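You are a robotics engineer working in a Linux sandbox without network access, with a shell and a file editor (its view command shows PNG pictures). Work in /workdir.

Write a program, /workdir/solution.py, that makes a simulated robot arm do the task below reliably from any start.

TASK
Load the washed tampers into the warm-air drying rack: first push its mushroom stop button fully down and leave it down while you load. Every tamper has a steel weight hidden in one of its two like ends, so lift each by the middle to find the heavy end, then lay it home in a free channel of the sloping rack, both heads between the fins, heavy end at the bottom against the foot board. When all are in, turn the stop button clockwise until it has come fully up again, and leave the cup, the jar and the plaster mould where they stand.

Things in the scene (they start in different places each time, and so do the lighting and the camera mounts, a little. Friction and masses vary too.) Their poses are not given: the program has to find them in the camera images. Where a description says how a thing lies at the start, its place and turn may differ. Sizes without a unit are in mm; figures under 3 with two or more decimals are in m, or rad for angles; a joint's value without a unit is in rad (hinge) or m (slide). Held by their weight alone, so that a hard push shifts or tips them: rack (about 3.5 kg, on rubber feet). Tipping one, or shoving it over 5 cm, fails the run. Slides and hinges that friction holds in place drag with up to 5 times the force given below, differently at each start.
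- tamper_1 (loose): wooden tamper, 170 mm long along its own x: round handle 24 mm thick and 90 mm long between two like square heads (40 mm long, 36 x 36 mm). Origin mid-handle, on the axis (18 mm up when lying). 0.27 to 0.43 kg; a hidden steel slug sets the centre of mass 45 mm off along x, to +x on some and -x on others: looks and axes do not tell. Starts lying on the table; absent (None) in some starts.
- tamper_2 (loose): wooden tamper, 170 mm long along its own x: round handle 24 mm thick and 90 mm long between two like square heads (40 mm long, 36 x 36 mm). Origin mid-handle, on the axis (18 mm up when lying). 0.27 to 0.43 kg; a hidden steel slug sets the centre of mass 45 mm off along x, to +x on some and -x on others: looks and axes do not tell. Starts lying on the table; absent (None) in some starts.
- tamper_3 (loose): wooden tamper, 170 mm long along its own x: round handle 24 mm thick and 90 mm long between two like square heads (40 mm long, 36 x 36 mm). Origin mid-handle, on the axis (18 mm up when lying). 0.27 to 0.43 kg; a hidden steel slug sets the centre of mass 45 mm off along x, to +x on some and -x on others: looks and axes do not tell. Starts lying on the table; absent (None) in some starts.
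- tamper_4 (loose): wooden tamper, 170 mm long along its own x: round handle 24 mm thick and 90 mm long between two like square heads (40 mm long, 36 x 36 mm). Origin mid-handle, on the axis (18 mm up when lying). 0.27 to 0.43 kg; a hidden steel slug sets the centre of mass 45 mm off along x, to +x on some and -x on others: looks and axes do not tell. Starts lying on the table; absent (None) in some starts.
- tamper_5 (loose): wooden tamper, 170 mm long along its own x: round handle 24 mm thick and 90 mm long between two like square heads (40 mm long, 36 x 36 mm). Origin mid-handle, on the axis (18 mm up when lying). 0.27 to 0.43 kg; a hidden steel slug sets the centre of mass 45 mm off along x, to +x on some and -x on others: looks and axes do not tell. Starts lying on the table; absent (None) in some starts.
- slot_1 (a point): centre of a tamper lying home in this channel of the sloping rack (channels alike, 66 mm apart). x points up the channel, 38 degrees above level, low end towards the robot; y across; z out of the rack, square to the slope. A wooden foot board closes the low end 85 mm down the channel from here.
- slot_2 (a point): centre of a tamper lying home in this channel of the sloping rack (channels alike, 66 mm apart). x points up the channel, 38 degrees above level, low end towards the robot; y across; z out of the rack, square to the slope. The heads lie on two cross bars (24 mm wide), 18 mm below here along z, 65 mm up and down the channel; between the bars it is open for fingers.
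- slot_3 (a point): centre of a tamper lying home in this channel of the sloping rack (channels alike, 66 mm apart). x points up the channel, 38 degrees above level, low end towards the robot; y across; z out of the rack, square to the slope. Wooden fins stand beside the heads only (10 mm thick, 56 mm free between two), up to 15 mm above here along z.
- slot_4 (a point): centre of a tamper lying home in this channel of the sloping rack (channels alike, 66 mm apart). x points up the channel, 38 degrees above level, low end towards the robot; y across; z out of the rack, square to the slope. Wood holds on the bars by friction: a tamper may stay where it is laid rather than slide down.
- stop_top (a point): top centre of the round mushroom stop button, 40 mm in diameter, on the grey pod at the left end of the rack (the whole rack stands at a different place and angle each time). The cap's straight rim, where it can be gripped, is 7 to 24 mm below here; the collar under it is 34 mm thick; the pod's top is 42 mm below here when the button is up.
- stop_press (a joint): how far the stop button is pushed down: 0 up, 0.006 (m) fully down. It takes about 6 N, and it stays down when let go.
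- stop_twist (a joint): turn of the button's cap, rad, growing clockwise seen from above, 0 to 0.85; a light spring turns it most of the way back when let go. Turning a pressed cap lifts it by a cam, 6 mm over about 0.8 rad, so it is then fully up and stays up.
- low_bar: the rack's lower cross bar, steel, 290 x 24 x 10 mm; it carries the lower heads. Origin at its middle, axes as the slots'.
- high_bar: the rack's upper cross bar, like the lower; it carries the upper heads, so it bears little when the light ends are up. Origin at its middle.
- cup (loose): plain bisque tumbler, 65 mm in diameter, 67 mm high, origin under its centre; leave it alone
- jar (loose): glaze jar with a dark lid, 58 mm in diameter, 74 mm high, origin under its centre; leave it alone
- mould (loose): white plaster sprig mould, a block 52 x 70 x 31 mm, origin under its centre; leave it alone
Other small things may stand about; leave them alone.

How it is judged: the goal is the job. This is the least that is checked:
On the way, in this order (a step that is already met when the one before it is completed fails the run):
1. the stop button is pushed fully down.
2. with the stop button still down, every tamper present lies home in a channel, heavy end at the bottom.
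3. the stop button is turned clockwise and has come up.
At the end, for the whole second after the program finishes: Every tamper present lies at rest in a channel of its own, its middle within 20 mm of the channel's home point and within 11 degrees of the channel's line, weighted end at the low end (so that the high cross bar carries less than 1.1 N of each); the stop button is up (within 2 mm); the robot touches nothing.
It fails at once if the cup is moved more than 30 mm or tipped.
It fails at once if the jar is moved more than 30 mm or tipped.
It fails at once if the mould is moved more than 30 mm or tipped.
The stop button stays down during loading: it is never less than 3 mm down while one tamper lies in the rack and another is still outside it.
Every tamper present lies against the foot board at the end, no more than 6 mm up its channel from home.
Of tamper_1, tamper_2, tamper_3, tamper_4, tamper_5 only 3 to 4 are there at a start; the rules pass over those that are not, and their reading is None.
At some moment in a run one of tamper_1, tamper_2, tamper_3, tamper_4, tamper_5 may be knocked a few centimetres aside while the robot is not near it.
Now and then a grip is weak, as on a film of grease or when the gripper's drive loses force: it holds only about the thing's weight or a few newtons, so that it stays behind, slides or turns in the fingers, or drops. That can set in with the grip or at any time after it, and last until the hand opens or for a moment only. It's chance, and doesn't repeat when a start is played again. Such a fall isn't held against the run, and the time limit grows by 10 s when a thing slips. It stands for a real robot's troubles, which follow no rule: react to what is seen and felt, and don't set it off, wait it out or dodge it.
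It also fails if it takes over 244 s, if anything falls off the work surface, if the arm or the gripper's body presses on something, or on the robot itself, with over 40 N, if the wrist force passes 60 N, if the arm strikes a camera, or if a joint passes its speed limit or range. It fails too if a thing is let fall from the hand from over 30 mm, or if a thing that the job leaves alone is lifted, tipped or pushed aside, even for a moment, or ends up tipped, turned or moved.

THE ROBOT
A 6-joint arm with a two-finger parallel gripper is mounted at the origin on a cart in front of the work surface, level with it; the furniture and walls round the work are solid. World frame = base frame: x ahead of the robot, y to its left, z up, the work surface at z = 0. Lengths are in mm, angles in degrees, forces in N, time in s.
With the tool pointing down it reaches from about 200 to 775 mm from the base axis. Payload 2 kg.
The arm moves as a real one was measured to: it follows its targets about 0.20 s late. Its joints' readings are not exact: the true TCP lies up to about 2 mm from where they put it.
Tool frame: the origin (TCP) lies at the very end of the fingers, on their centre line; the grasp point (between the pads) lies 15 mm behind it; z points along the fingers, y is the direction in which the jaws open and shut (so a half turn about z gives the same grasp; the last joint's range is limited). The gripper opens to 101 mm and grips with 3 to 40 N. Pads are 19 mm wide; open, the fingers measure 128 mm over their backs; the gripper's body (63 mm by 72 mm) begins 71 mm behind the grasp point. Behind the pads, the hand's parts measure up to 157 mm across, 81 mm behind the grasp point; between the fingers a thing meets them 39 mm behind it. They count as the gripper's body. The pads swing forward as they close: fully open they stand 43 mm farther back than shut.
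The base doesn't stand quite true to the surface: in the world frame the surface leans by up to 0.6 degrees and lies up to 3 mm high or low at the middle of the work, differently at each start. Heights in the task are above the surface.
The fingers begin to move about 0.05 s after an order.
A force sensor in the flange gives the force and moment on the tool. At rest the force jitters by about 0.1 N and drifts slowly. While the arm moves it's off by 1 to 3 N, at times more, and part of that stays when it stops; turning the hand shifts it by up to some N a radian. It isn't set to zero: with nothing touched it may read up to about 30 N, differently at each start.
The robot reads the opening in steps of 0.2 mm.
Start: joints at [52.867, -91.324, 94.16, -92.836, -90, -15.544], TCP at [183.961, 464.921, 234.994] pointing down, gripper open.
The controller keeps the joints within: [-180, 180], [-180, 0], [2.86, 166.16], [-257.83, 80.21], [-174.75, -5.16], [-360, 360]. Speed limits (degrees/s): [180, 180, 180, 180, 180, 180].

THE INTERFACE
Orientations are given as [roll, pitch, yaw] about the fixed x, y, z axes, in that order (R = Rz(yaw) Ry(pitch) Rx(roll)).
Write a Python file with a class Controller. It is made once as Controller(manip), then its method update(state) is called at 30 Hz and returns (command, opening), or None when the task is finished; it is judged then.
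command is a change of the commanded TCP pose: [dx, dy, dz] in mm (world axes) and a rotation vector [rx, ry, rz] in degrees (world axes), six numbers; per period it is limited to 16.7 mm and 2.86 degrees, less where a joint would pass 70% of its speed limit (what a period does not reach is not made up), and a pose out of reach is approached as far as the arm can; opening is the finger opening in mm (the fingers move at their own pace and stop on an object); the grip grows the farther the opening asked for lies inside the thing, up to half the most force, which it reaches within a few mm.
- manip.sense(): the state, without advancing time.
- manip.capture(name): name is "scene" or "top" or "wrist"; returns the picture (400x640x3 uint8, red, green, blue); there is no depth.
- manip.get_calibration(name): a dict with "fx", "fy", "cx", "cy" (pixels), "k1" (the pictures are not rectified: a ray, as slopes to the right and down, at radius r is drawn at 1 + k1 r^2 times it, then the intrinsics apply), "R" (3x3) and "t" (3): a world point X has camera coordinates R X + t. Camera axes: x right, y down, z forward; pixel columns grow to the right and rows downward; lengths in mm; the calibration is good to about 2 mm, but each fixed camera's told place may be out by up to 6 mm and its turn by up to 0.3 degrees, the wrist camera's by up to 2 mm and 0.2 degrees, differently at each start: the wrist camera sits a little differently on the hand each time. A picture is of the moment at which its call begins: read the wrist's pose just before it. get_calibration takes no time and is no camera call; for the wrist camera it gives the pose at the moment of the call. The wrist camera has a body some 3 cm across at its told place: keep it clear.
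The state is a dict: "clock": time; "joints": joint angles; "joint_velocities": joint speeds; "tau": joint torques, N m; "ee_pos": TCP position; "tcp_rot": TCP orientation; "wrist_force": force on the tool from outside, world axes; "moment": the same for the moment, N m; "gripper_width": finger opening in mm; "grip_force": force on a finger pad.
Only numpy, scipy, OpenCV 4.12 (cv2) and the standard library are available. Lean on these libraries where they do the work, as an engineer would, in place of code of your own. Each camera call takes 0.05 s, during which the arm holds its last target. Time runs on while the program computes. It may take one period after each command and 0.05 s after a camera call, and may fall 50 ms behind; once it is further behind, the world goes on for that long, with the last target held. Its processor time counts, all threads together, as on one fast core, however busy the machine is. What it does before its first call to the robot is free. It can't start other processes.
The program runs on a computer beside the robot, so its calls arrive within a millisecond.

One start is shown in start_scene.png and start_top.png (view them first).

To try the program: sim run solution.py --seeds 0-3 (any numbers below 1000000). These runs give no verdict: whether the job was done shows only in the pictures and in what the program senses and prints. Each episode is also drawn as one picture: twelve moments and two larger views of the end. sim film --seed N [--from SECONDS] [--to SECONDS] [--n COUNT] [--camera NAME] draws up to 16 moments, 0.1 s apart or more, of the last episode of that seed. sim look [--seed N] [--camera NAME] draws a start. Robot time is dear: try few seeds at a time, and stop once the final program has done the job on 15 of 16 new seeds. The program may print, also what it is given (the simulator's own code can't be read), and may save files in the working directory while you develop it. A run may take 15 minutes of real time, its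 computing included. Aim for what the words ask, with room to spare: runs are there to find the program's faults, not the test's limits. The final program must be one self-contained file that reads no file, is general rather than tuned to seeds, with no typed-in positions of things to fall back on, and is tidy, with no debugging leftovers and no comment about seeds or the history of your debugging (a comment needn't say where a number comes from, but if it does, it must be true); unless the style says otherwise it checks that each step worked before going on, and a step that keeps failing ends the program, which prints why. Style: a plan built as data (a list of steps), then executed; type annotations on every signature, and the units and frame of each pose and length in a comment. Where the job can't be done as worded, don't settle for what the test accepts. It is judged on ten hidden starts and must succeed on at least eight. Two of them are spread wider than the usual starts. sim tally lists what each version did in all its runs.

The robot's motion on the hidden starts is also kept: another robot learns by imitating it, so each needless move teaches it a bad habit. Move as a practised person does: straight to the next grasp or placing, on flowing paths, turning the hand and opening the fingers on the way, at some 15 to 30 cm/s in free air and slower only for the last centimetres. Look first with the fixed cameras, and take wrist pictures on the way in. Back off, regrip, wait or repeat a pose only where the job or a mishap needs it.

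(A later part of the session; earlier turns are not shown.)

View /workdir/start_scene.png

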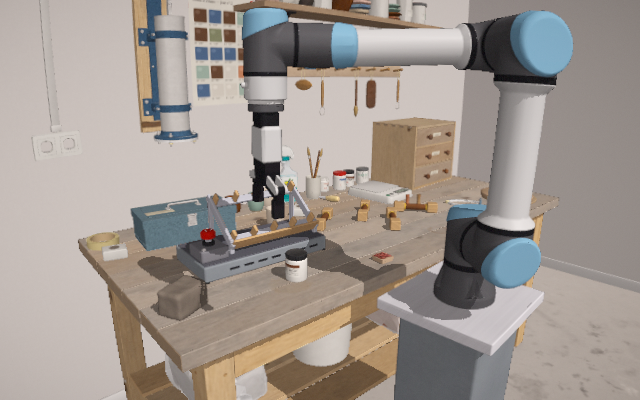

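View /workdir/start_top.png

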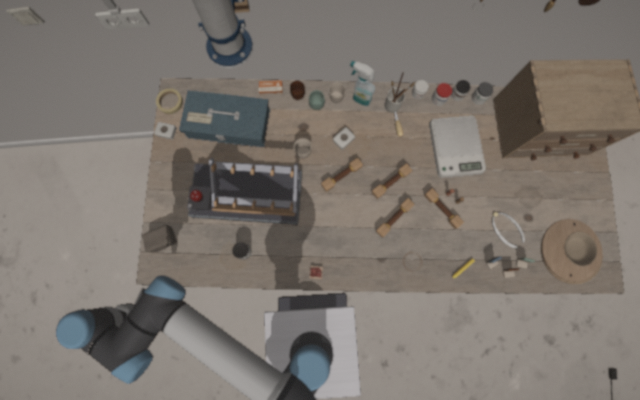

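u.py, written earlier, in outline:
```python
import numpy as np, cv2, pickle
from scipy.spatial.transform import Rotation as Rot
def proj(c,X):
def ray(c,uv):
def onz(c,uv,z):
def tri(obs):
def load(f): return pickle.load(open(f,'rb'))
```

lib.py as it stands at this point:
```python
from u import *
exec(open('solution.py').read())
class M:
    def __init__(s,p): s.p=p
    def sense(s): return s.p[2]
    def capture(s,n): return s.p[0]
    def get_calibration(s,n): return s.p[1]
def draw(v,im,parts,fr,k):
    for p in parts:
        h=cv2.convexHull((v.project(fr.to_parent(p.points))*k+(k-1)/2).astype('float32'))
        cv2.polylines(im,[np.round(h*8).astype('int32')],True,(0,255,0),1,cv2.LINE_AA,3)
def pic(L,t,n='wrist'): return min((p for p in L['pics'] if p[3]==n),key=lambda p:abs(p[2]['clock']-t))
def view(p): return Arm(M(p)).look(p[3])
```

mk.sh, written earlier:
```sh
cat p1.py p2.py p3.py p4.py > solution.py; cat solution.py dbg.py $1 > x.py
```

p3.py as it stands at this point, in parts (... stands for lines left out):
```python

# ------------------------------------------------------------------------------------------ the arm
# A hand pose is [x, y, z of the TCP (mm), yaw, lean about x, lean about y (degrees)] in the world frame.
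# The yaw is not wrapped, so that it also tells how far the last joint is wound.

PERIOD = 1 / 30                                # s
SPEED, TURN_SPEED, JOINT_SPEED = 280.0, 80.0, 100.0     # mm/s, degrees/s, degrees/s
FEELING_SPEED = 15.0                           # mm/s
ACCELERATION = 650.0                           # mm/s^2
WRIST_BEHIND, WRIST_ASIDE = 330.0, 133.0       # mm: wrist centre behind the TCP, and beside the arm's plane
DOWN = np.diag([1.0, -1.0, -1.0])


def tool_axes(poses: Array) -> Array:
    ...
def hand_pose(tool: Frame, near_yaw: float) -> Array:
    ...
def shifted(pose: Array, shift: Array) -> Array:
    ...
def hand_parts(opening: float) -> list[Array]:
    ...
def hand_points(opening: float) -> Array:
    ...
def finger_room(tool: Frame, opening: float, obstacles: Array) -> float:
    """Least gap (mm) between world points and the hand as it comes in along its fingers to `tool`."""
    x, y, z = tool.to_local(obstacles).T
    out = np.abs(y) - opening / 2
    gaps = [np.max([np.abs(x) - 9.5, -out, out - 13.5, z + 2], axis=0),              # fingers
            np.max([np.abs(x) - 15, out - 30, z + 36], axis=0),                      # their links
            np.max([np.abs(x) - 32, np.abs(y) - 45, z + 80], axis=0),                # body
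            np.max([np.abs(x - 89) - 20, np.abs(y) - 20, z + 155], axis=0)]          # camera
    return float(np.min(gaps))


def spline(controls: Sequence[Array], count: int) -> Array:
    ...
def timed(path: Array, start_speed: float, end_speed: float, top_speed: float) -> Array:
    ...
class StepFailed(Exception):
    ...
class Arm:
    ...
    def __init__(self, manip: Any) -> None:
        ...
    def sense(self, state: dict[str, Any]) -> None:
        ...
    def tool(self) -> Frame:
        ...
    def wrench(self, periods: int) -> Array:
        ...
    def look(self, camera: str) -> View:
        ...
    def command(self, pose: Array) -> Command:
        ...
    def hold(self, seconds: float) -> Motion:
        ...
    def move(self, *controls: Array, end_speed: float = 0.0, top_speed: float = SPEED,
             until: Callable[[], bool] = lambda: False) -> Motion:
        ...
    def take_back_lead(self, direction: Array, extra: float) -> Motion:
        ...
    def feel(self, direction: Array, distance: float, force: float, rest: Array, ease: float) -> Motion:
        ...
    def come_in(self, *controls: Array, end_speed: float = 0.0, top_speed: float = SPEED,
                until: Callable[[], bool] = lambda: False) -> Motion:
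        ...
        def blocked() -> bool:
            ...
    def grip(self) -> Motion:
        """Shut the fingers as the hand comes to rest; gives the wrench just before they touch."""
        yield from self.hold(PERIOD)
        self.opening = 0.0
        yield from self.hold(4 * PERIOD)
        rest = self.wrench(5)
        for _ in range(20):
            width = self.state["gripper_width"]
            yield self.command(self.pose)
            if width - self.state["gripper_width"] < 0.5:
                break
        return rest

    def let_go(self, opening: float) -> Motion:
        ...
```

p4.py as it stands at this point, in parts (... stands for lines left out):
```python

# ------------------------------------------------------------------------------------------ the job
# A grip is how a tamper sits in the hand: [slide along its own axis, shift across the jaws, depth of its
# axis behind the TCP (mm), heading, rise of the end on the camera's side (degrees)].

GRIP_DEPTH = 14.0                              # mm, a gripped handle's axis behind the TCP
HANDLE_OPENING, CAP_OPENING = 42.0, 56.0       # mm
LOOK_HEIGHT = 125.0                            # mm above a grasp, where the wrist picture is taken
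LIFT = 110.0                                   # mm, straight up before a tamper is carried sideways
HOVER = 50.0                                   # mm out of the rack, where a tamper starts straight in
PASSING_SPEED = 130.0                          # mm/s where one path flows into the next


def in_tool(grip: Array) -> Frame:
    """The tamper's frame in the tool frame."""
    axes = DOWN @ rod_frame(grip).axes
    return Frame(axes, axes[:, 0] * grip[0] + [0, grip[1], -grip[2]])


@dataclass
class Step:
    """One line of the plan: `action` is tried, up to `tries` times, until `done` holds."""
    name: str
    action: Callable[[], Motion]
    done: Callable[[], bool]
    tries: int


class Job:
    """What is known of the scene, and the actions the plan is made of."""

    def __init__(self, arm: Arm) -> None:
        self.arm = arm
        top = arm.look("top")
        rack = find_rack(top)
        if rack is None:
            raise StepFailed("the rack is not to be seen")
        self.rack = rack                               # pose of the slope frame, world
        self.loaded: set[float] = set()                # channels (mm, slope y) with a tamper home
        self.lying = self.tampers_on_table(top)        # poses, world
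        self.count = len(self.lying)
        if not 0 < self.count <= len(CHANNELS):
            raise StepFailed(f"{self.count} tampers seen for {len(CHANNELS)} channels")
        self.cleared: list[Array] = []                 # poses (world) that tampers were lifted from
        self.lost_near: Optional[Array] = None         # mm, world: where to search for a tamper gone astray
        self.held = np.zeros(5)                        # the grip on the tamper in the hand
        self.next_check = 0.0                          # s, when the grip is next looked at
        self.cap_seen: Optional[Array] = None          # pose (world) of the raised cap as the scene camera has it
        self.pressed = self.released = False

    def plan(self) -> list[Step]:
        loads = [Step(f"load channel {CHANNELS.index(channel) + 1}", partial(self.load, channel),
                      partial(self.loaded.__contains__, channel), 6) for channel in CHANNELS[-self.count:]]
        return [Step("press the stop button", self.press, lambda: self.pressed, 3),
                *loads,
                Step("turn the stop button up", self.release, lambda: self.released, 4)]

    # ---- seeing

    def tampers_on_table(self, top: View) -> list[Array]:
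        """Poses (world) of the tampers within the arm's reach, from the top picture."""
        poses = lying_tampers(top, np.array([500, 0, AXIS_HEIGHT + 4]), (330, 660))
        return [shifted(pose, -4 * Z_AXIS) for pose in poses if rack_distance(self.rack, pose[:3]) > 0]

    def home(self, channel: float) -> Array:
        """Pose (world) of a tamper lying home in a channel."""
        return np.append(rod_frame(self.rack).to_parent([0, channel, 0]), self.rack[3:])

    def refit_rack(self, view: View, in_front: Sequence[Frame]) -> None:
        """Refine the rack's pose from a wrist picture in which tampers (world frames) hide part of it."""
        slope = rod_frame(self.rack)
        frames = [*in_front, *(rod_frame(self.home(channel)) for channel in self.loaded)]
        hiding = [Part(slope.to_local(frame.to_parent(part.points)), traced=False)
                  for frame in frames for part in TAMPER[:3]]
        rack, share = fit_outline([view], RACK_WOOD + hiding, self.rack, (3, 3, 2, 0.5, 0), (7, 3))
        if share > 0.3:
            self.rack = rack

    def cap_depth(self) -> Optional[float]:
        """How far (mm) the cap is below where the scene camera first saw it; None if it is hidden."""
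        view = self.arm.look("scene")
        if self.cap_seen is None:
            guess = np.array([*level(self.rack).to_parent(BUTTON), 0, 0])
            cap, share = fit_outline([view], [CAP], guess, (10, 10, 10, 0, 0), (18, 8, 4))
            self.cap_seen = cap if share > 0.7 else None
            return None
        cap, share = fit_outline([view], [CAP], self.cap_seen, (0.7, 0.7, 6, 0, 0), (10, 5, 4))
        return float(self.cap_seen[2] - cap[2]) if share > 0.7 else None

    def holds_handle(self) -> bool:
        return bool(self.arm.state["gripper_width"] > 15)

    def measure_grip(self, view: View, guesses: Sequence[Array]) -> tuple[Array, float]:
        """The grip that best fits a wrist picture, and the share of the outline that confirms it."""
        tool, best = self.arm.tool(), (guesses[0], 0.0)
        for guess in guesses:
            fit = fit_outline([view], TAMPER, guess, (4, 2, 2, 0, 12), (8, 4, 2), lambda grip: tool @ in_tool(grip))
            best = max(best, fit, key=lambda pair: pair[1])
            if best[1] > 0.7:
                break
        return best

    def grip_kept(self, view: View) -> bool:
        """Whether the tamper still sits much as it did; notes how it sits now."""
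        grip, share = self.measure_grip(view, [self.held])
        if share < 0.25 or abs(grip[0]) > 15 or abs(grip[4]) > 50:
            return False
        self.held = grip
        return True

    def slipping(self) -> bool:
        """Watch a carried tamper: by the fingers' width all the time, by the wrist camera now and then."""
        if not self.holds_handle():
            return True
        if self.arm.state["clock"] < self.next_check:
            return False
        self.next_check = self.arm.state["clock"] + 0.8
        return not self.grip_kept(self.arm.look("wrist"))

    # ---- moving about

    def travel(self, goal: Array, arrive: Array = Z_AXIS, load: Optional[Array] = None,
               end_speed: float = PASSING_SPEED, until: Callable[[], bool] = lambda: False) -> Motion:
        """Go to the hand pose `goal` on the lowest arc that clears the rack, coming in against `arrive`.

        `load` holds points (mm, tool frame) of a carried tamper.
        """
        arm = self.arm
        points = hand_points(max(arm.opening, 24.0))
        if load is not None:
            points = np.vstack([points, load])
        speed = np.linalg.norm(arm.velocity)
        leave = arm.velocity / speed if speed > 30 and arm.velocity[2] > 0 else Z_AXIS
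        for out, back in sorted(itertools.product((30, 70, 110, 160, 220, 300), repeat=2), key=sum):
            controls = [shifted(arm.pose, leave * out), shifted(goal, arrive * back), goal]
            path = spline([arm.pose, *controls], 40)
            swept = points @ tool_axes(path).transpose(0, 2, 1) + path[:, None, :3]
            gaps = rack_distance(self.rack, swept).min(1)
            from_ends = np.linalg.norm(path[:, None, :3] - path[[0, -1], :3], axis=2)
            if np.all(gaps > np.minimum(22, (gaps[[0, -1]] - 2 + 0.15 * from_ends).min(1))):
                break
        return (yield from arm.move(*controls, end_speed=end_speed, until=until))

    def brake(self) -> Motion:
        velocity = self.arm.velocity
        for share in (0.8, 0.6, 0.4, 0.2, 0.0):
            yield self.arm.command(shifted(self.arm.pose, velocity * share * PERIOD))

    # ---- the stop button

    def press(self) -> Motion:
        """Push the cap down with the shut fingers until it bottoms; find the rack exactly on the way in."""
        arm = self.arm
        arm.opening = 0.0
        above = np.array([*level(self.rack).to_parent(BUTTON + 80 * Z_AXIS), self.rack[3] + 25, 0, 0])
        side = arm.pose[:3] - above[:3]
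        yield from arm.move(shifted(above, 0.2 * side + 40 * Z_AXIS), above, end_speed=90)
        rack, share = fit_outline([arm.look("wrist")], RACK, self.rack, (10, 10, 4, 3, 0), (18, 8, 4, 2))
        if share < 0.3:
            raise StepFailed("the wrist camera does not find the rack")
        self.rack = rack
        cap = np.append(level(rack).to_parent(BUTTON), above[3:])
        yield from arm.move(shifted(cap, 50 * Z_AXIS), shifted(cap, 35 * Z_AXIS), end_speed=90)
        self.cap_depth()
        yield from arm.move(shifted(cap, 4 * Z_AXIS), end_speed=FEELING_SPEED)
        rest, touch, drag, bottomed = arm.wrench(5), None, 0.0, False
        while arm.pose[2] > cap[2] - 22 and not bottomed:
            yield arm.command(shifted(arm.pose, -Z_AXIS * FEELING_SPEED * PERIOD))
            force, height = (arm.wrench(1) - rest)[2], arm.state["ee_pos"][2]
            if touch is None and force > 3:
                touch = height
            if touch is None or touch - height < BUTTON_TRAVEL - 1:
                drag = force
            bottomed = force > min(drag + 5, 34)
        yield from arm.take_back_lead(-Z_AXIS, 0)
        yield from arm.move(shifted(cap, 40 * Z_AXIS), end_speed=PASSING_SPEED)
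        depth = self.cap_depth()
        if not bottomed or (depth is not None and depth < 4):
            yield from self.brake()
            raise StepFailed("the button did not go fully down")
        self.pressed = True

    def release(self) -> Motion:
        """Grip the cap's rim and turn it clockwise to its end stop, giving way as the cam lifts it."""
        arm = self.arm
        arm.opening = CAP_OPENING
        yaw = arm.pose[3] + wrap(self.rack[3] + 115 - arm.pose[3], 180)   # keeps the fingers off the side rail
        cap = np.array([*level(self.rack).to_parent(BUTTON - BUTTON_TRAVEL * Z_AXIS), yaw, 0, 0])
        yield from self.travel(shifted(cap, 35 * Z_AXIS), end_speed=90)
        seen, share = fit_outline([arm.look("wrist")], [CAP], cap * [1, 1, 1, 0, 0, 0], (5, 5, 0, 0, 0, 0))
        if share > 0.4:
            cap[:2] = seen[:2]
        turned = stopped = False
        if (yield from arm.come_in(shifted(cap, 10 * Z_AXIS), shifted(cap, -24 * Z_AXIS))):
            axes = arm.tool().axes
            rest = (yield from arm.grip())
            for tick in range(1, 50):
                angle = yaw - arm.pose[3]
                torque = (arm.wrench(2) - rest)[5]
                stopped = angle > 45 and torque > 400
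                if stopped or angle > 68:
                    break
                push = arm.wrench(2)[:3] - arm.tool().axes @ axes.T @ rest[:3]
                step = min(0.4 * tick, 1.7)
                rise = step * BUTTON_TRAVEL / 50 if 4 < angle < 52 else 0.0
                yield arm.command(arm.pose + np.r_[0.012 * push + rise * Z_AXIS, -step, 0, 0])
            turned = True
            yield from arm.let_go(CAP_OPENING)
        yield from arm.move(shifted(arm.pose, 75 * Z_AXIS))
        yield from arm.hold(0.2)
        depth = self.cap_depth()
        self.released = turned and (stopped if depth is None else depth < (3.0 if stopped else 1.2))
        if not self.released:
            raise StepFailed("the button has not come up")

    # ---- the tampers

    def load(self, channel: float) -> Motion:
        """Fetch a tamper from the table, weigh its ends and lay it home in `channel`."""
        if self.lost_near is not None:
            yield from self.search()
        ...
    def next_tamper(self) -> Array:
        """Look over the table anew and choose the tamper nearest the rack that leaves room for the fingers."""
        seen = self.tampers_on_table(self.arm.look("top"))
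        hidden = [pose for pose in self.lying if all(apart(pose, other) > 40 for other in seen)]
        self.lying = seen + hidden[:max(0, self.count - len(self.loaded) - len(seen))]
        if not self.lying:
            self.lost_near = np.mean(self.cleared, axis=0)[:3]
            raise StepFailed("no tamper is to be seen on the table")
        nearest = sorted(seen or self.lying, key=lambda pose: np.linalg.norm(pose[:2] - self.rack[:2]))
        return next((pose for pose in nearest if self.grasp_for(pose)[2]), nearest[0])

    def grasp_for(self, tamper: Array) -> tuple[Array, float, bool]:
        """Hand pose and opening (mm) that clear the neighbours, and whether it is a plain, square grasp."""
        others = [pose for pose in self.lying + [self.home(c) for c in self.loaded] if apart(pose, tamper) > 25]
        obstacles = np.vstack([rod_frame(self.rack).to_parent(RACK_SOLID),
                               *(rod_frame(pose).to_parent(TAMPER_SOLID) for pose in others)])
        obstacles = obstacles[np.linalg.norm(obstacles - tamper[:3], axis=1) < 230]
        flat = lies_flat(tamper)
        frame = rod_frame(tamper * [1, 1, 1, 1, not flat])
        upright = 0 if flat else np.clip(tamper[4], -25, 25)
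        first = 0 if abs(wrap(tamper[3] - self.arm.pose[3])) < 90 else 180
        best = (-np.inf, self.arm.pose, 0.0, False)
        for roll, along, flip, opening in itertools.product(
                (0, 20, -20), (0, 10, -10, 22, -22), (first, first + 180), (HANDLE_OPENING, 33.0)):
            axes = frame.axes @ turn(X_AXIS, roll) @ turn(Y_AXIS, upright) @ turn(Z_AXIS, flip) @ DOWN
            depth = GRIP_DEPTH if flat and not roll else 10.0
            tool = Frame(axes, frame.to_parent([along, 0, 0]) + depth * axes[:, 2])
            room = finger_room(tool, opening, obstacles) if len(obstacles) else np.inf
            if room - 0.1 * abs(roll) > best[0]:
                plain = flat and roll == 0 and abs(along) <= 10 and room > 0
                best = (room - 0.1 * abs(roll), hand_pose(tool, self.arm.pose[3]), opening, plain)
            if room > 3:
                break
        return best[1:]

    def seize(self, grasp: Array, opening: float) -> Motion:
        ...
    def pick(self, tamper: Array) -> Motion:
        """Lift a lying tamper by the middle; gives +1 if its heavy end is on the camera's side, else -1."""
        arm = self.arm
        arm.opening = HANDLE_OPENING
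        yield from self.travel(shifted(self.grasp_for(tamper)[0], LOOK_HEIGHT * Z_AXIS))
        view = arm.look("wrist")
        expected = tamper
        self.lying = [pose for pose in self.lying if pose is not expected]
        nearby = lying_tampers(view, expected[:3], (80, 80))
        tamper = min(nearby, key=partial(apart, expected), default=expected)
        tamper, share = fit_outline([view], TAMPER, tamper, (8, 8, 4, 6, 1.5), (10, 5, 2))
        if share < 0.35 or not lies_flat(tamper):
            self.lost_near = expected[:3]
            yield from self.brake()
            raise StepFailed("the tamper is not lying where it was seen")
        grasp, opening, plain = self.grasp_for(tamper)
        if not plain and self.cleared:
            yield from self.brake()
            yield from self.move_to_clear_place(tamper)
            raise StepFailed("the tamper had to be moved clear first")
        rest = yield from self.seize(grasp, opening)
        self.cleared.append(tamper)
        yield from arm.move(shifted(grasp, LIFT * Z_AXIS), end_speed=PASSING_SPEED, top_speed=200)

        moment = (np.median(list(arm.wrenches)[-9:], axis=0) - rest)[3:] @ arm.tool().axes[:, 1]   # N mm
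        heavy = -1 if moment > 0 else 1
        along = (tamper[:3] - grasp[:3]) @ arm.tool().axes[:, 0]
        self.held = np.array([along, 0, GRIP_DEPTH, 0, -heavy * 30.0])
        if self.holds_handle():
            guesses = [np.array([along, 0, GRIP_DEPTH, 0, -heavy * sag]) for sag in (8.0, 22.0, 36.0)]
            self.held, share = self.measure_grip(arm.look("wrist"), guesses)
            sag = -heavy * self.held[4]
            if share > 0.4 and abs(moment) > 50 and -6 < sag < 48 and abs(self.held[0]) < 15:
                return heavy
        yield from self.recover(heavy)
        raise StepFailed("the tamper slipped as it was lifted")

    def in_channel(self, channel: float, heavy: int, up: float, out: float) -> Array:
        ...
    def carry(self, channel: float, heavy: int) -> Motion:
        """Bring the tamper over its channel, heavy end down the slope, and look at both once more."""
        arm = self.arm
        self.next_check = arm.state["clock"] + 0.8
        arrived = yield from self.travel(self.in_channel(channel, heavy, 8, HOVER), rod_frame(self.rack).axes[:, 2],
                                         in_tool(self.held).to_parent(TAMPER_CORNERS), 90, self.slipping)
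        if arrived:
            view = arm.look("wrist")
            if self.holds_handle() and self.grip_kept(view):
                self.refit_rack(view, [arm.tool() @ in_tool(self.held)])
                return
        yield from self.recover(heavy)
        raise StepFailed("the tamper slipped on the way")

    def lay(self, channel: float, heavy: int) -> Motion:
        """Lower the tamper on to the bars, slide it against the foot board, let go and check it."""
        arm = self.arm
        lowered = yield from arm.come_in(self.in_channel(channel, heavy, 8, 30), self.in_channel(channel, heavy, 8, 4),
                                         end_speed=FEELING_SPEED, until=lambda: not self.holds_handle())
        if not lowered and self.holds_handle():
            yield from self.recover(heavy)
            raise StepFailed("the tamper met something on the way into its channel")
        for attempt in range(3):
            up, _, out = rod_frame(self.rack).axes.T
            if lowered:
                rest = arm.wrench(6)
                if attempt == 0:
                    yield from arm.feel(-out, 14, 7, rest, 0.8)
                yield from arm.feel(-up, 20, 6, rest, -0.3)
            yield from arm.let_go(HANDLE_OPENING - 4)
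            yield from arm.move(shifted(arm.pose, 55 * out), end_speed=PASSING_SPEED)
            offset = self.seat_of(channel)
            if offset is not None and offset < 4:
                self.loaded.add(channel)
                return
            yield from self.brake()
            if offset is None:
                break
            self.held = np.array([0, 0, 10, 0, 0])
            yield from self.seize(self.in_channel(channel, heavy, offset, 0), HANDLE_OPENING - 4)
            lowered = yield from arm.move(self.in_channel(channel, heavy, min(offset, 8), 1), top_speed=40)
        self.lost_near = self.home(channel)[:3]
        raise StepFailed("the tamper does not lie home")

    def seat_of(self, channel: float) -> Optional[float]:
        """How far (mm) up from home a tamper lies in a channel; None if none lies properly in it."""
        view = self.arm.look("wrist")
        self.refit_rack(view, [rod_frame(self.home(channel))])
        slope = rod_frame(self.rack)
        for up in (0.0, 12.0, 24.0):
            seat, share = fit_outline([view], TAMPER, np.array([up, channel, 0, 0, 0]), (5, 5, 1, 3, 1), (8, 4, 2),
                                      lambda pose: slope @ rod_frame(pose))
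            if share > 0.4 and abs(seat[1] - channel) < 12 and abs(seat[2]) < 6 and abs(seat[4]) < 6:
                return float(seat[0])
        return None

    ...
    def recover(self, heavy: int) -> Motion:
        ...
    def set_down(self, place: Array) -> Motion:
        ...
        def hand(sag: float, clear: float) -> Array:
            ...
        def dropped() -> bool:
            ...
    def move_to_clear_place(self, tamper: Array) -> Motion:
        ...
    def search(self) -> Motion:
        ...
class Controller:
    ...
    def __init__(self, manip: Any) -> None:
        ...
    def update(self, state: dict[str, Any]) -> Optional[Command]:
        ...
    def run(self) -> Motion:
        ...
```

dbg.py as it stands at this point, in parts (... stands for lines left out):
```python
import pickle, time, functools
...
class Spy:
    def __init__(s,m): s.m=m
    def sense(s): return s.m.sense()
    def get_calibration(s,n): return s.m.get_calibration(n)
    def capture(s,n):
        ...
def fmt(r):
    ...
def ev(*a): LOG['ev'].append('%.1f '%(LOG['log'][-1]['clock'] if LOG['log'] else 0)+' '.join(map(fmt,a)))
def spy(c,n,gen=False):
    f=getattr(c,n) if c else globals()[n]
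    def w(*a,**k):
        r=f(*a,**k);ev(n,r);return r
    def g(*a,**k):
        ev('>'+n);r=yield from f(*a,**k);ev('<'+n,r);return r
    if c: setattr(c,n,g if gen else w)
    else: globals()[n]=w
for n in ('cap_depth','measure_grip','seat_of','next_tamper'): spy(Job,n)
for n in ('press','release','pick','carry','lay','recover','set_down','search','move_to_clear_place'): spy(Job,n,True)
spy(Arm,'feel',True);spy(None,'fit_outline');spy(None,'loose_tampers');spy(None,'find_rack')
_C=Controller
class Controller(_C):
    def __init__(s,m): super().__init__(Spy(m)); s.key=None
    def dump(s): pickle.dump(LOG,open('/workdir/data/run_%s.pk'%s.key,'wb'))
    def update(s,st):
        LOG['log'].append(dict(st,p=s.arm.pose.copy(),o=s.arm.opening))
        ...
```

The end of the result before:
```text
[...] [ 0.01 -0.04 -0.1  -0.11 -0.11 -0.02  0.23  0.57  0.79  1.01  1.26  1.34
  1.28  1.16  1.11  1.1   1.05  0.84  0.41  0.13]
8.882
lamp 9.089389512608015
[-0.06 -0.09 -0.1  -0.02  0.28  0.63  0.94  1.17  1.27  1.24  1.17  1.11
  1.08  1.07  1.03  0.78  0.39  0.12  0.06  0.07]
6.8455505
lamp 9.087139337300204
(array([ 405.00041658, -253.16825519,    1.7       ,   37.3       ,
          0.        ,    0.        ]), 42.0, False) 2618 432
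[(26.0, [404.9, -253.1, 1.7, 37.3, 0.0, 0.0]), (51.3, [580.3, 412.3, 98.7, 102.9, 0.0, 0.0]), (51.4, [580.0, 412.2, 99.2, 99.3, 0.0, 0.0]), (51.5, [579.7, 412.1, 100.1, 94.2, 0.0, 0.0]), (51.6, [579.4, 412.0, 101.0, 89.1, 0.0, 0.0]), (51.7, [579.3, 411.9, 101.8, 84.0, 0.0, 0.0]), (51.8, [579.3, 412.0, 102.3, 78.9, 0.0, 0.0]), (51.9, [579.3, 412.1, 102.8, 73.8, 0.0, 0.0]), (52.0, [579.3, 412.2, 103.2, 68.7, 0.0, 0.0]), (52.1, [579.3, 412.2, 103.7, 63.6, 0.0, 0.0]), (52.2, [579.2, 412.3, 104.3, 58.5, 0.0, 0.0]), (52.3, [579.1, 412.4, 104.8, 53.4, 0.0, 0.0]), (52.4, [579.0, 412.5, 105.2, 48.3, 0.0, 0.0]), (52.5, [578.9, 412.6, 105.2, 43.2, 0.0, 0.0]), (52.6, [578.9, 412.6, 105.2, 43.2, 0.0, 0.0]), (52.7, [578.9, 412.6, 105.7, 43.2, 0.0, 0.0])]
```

```bash
cd /workdir; cat > ed.py <<'E'
def sub(f,*pairs):
    s=open(f).read()
    for a,b in zip(pairs[::2],pairs[1::2]):
        assert s.count(a)==1,(s.count(a),a)
        s=s.replace(a,b)
    open(f,'w').write(s)
def between(f,a,b,new):
    s=open(f).read();i=s.index(a);j=s.index(b,i);open(f,'w').write(s[:i]+new+s[j:])
E
python3 - <<'E'
from ed import *
sub('p3.py','''np.max([np.abs(x) - 15, out - 30, z + 36], axis=0),                      # their links''','''np.max([np.abs(x) - 15, out - 30, z + 27, 0.8 * out + 0.6 * z + 4.5], axis=0),   # their links''',
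'''        yield from self.hold(PERIOD)
        self.opening = 0.0''','''        yield from self.hold(4 * PERIOD)
        self.opening = 0.0''','''        yield from self.hold(4 * PERIOD)
        rest = self.wrench(5)''','''        yield from self.hold(3 * PERIOD)
        rest = self.wrench(6)''','''if width - self.state["gripper_width"] < 0.5:''','''if width - self.state["gripper_width"] < 0.5 or self.state["grip_force"] > 12:''',
'FEELING_SPEED = 15.0','FEELING_SPEED = 13.0')
sub('p4.py','PASSING_SPEED = 130.0','PASSING_SPEED = 160.0',
'''        self.next_check = 0.0                          # s, when the grip is next looked at
        self.cap_seen: Optional[Array] = None          # pose (world) of the raised cap as the scene camera has it
''','''        self.pad_force = 0.0                           # N, when the grip was last looked at
        self.top: Optional[View] = None                # a top picture taken while the hand was at rest
        self.cap_spot = np.zeros(3)                    # mm, world: the raised cap's top as first found
        self.cap_edge: Optional[float] = None          # mm, its lower edge then, in the scene picture
''','''        return [shifted(pose, -4 * Z_AXIS) for pose in poses if rack_distance(self.rack, pose[:3]) > 0]
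''','''        return [fit_outline([top], TAMPER, shifted(pose, -4 * Z_AXIS), (6, 6, 0, 5, 0), (8,))[0]
                for pose in poses if rack_distance(self.rack, pose[:3]) > 0]
''')
between('p4.py','    def cap_depth','    def holds_handle','''    def cap_lower_edge(self) -> Optional[float]:
        """How far (mm) below `cap_spot` the cap's red ends in a new scene picture; None if it is hidden."""
        view = self.arm.look("scene")
        across = np.cross(self.cap_spot - view.eye, Z_AXIS)
        aside, below = np.meshgrid(np.arange(-40, 40, 1.0), np.arange(-20, 60, 1.0))
        grid = self.cap_spot + aside[..., None] * across / np.linalg.norm(across) - below[..., None] * Z_AXIS
        red = np.clip((view.sample(view.project(grid))[..., RED] - 0.35) / 0.5, 0, 1)
        if red.sum() < 750:                            # mm^2
            return None
        row = int(np.average(np.arange(len(red)), weights=red.sum(1)))
        middle = np.abs(aside[0] - np.average(aside, weights=red)) < 13
        return float(below[row, 0] + red[row:, middle].sum(0).mean())

    def cap_depth(self) -> Optional[float]:
        """How far (mm) the cap stands below its raised height; None if the scene camera cannot tell."""
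        edge = self.cap_lower_edge()
        return None if edge is None or self.cap_edge is None else edge - self.cap_edge

''')
between('p4.py','    def grip_kept','    # ---- moving about','''    def grip_kept(self, view: View, heavy: int) -> bool:
        """Note how the tamper now sits in the hand; tell whether it can be laid in the rack like that."""
        guesses = [self.held - [0, 0, 0, 0, heavy * sag] for sag in (0, 14, 28, 42)]
        self.held, share = self.measure_grip(view, guesses)
        self.pad_force = self.arm.state["grip_force"]
        return share > 0.4 and abs(self.held[0]) < 15 and -8 < -heavy * self.held[4] < 48

    def grip_disturbed(self) -> bool:
        """Whether the pads have felt the tamper move since it was last looked at, or have lost it."""
        return not self.holds_handle() or abs(self.arm.state["grip_force"] - self.pad_force) > 0.35

''')
sub('p4.py','''        speed = np.linalg.norm(arm.velocity)
        leave = arm.velocity / speed if speed > 30 and arm.velocity[2] > 0 else Z_AXIS
''','''        speed = np.linalg.norm(arm.velocity)
        leave = arm.velocity / speed if speed > 30 else Z_AXIS
''','''        for out, back in sorted(itertools.product((30, 70, 110, 160, 220, 300), repeat=2), key=sum):
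            controls = [shifted(arm.pose, leave * out), shifted(goal, arrive * back), goal]
''','''        for out, back in sorted(itertools.product((0, 40, 80, 130, 190, 270), repeat=2), key=sum):
            controls = [shifted(arm.pose, leave * 40 + out * Z_AXIS), shifted(goal, arrive * (40 + back)), goal]
''','''        self.cap_depth()
        yield from arm.move(shifted(cap, 4''','''        if self.cap_edge is None:
            self.cap_spot = cap[:3]
            self.cap_edge = self.cap_lower_edge()
        yield from arm.move(shifted(cap, 4''','''        yield from arm.take_back_lead(-Z_AXIS, 0)
        yield from arm.move(shifted(cap, 40 * Z_AXIS), end_speed=PASSING_SPEED)
''','''        yield from arm.take_back_lead(-Z_AXIS, 0)
        self.top = arm.look("top")
        yield from arm.move(shifted(cap, 40 * Z_AXIS), end_speed=PASSING_SPEED)
''','''        seen = self.tampers_on_table(self.arm.look("top"))
''','''        seen = self.tampers_on_table(self.top or self.arm.look("top"))
        self.top = None
''','''            yield from arm.let_go(HANDLE_OPENING - 4)
''','''            arm.opening = HANDLE_OPENING - 4
            yield from arm.hold(2 * PERIOD)
            top = arm.look("top")
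            yield from arm.hold(2 * PERIOD)
''','''                self.loaded.add(channel)
                return''','''                self.loaded.add(channel)
                self.top = top
                return''','for up in (0.0, 12.0, 24.0):','for up in (3.5, 14.0, 25.0):')
between('p4.py','        turned = stopped = False','    # ---- the tampers','''        reached = yield from arm.come_in(shifted(cap, 10 * Z_AXIS), shifted(cap, -24 * Z_AXIS))
        stopped = reached and (yield from self.twist())
        yield from arm.let_go(CAP_OPENING)
        yield from arm.move(shifted(arm.pose, 70 * Z_AXIS))
        yield from arm.hold(0.1)
        depth = self.cap_depth()
        self.released = reached and (stopped if depth is None else depth < (1.8 if stopped else 1.0))
        if not self.released:
            raise StepFailed("the button has not come up")

    def twist(self) -> Motion:
        """Grip the cap and turn it, drawing it gently upward; tells whether the end stop was felt."""
        arm = self.arm
        rest = yield from arm.grip()
        start, axes = arm.pose, arm.tool().axes
        step, stop_ticks = 0.0, 0                      # degrees a period; periods spent at the end stop
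        while stop_ticks < 8 and start[3] - arm.pose[3] < 75:
            angle = start[3] - arm.pose[3]
            if stop_ticks or (angle > 45 and (arm.wrench(2) - rest)[5] > 450):
                stop_ticks += 1
            step = 0.0 if stop_ticks else min(step + 0.4, 1.6)
            push = arm.wrench(2)[:3] - arm.tool().axes @ axes.T @ rest[:3]              # N, world
            give = 0.012 * (push + (14 if stop_ticks else 6) * Z_AXIS)                  # mm
            cam = step * BUTTON_TRAVEL / 46 if angle < 46 else 0.0                      # mm
            yield arm.command(arm.pose + np.r_[give + cam * Z_AXIS, -step, 0, 0])
        return stop_ticks > 0

''')
between('p4.py','''        best = (-np.inf''','    def seize','''        best = (-np.inf, self.arm.pose, 0.0, False)
        for roll, along, flip, opening in itertools.product(
                (0, 20, -20), (0, 10, -10, 22, -22), (first, first + 180), (HANDLE_OPENING, 33.0)):
            plain = flat and roll == 0 and abs(along) <= 10
            cost = 0.1 * (abs(roll) + abs(along)) + (flip != first) + 0.5 * (opening < HANDLE_OPENING) + 2 * (not plain)
            if ENOUGH_ROOM - cost > best[0]:
                axes = frame.axes @ turn(X_AXIS, roll) @ turn(Y_AXIS, upright) @ turn(Z_AXIS, flip) @ DOWN
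                depth = GRIP_DEPTH if flat and not roll else 10.0
                tool = Frame(axes, frame.to_parent([along, 0, 0]) + depth * axes[:, 2])
                merit = min(finger_room(tool, opening, obstacles), ENOUGH_ROOM) - cost
                if merit > best[0]:
                    best = (merit, hand_pose(tool, self.arm.pose[3]), opening, plain)
        return best[1:]

''')
sub('p3.py','return float(np.min(gaps))','return float(np.min(gaps, initial=np.inf))')
sub('p4.py','''LOOK_HEIGHT = 125.0''','''ENOUGH_ROOM = 4.0                              # mm between the fingers and a neighbour
LOOK_HEIGHT = 125.0''','(8, 8, 4, 6, 1.5), (10, 5, 2))','(8, 8, 4, 6, 1.5), (14, 7, 3, 2))','''        grasp, opening, plain = self.grasp_for(tamper)
''','''        if apart(tamper, expected) < 18:               # the top camera is out by as much for the neighbours
            self.lying = [shifted(pose, tamper[:3] - expected[:3]) for pose in self.lying]
        grasp, opening, plain = self.grasp_for(tamper)
''')
between('p4.py','''        along = (tamper[:3] - grasp''','        yield from self.recover(heavy)','''        self.held = np.array([(tamper[:3] - grasp[:3]) @ arm.tool().axes[:, 0], 0, GRIP_DEPTH, 0, -heavy * 4.0])
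        if self.holds_handle() and self.grip_kept(arm.look("wrist"), heavy) and abs(moment) > 50:
            return heavy
''')
between('p4.py','''        self.next_check = arm.state''','        yield from self.recover(heavy)','''        for _ in range(5):
            goal = self.in_channel(channel, heavy, RUN_IN, HOVER)
            load = np.vstack([in_tool(self.held - [0, 0, 0, 0, heavy * sag]).to_parent(TAMPER_CORNERS)
                              for sag in (0, 10)])     # with room for it to sag further
            felt = deque([False] * 4, maxlen=4)        # let it settle for a few periods before looking

            def shifted_or_lost() -> bool:
                felt.append(self.grip_disturbed())
                return all(felt) or not self.holds_handle()

            yield from self.travel(goal, rod_frame(self.rack).axes[:, 2], load, 100, shifted_or_lost)
            view = arm.look("wrist")
            if not (self.holds_handle() and self.grip_kept(view, heavy)):
                break
            if np.linalg.norm(goal[:3] - arm.pose[:3]) < 25:
                self.refit_rack(view, [arm.tool() @ in_tool(self.held)])
                return
''')
sub('p4.py','''arm.come_in(self.in_channel(channel, heavy, 8, 30), self.in_channel(channel, heavy, 8, 4),
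                                         end_speed''','''arm.come_in(*(self.in_channel(channel, heavy, RUN_IN, out) for out in (30, 3)),
                                         end_speed''','arm.feel(-out, 14, 7, rest, 0.8)','arm.feel(-out, 14, 6, rest, 0.8)','PASSING_SPEED = ','''RUN_IN = 7.0                                   # mm up the channel from home, where a tamper is lowered
PASSING_SPEED = ''','min(offset, 8)','min(offset, RUN_IN)')
E
sed -i "s/^spy(Arm,'feel',True);/spy(Arm,'feel',True);spy(Job,'twist',True);spy(Job,'cap_lower_edge');/" dbg.py
cat > sm.py <<'E'
from u import *
import sys,re
txt=open('o.txt').read()
for seed,key in re.findall(r'seed (\d+): .*?key (\d+)',txt,re.S):
    L=load(f'data/run_{key}.pk');ev=L['ev'];f=lambda n:[e.split(n+' ')[1] for e in ev if ' '+n+' ' in e]
    gr=[eval(x) for x in f('measure_grip')]
    print(seed,key,'cap',f('cap_depth'),'twist',f('<twist'),'seat',f('seat_of'),'feel',''.join(x[0] for x in f('<feel')),'\n    sag',[(round(g[0][4]),g[1]) for g in gr],'minj5 %.0f maxj3 %.0f'%(min(l['joints'][4] for l in L['log']),max(l['joints'][2] for l in L['log'])))
E
sh mk.sh; sim run x.py --seeds 0-3 | tee o.txt; python3 sm.py
```

```text
seed 0: ran (46.52 s)
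  peaks (forces smoothed over 0.04 s; joint_speed as a share of its limit): {'wrist_N': 23.64, 'joint_speed': 0.44}
  printed:
    key 4095
    all tampers are loaded and the stop button is up
seed 1: ran (44.25 s)
  peaks (forces smoothed over 0.04 s; joint_speed as a share of its limit): {'wrist_N': 29.2, 'joint_speed': 0.47}
  printed:
    key 1061
    all tampers are loaded and the stop button is up
seed 2: ran (44.88 s)
  peaks (forces smoothed over 0.04 s; joint_speed as a share of its limit): {'wrist_N': 23.2, 'joint_speed': 0.46}
  printed:
    key 308
    all tampers are loaded and the stop button is up
seed 3: ran (46.98 s)
  peaks (forces smoothed over 0.04 s; joint_speed as a share of its limit): {'wrist_N': 29.97, 'joint_speed': 0.5}
  printed:
    key 3648
    all tampers are loaded and the stop button is up
seed 0 drawn, picture: /workdir/pics/film_19_0.png
seed 1 drawn, picture: /workdir/pics/film_19_1.png
seed 2 drawn, picture: /workdir/pics/film_19_2.png
seed 3 drawn, picture: /workdir/pics/film_19_3.png
4 run
0 4095 cap ['7.70', '1.06'] twist ['True'] seat ['0.29', '-0.10', '-0.65', '0.03'] feel TTTTTTTT 
    sag [(2, 0.88), (2, 0.9), (0, 0.79), (1, 0.85), (10, 0.96), (11, 0.98), (-11, 0.9), (-9, 0.84)] minj5 -112 maxj3 129
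1 1061 cap ['7.41', '0.82'] twist ['True'] seat ['-0.07', '0.09', '0.29', '-0.37'] feel TTTTTTTT 
    sag [(3, 0.85), (3, 0.83), (3, 0.92), (3, 0.83), (1, 0.9), (1, 0.85), (1, 0.94), (1, 0.88)] minj5 -91 maxj3 132
2 308 cap ['8.22', '0.95'] twist ['True'] seat ['0.38', '0.26', '-0.14', '-0.28'] feel TTTTTTTT 
    sag [(0, 0.83), (1, 0.83), (1, 0.77), (2, 0.7), (0, 0.83), (1, 0.74), (5, 0.78), (5, 0.82)] minj5 -111 maxj3 131
3 3648 cap ['7.94', '1.21'] twist ['True'] seat ['-0.41', '-1.36', '-1.38', '-0.15'] feel TTTTTTTT 
    sag [(8, 0.79), (8, 0.81), (22, 0.91), (22, 0.73), (23, 0.89), (23, 0.86), (-6, 0.88), (-6, 0.69)] minj5 -100 maxj3 133
```

View /workdir/pics/film_19_3.png

```bash
cd /workdir; cat > t8.py <<'E'
from lib import *
import sys
I=[];S=[]
for k in sys.argv[1:]:
    L=load(f'data/run_{k}.pk');P=[p for p in L['pics'] if p[3]=='scene'];row=[]
    r=[eval(e.split('find_rack ')[1]) for e in L['ev'] if 'find_rack' in e][0];c=view(P[0]).project(level(np.array(r)).to_parent(BUTTON)).astype(int)
    for p in P[:2]+P[-1:]: row.append(cv2.resize(p[0][c[1]-6:c[1]+26,c[0]-16:c[0]+16,::-1],None,fx=12,fy=12,interpolation=0))
    I.append(np.hstack(row))
    log=L['log'][-130:-15];g=lambda k:np.array([l[k] for l in log]);t=g('clock');S+=[('Fz,z',t,np.c_[g('wrist_force')[:,2]-g('wrist_force')[-1,2],(g('ee_pos')[:,2]-g('ee_pos')[:,2].min()).clip(0,15),10*g('moment')[:,2]])]
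cv2.imwrite('m2.png',np.vstack(I));plot(S,H=300)
E
python3 t8.py 4095 1061 308 3648
```

View /workdir/m.png

View /workdir/m2.png

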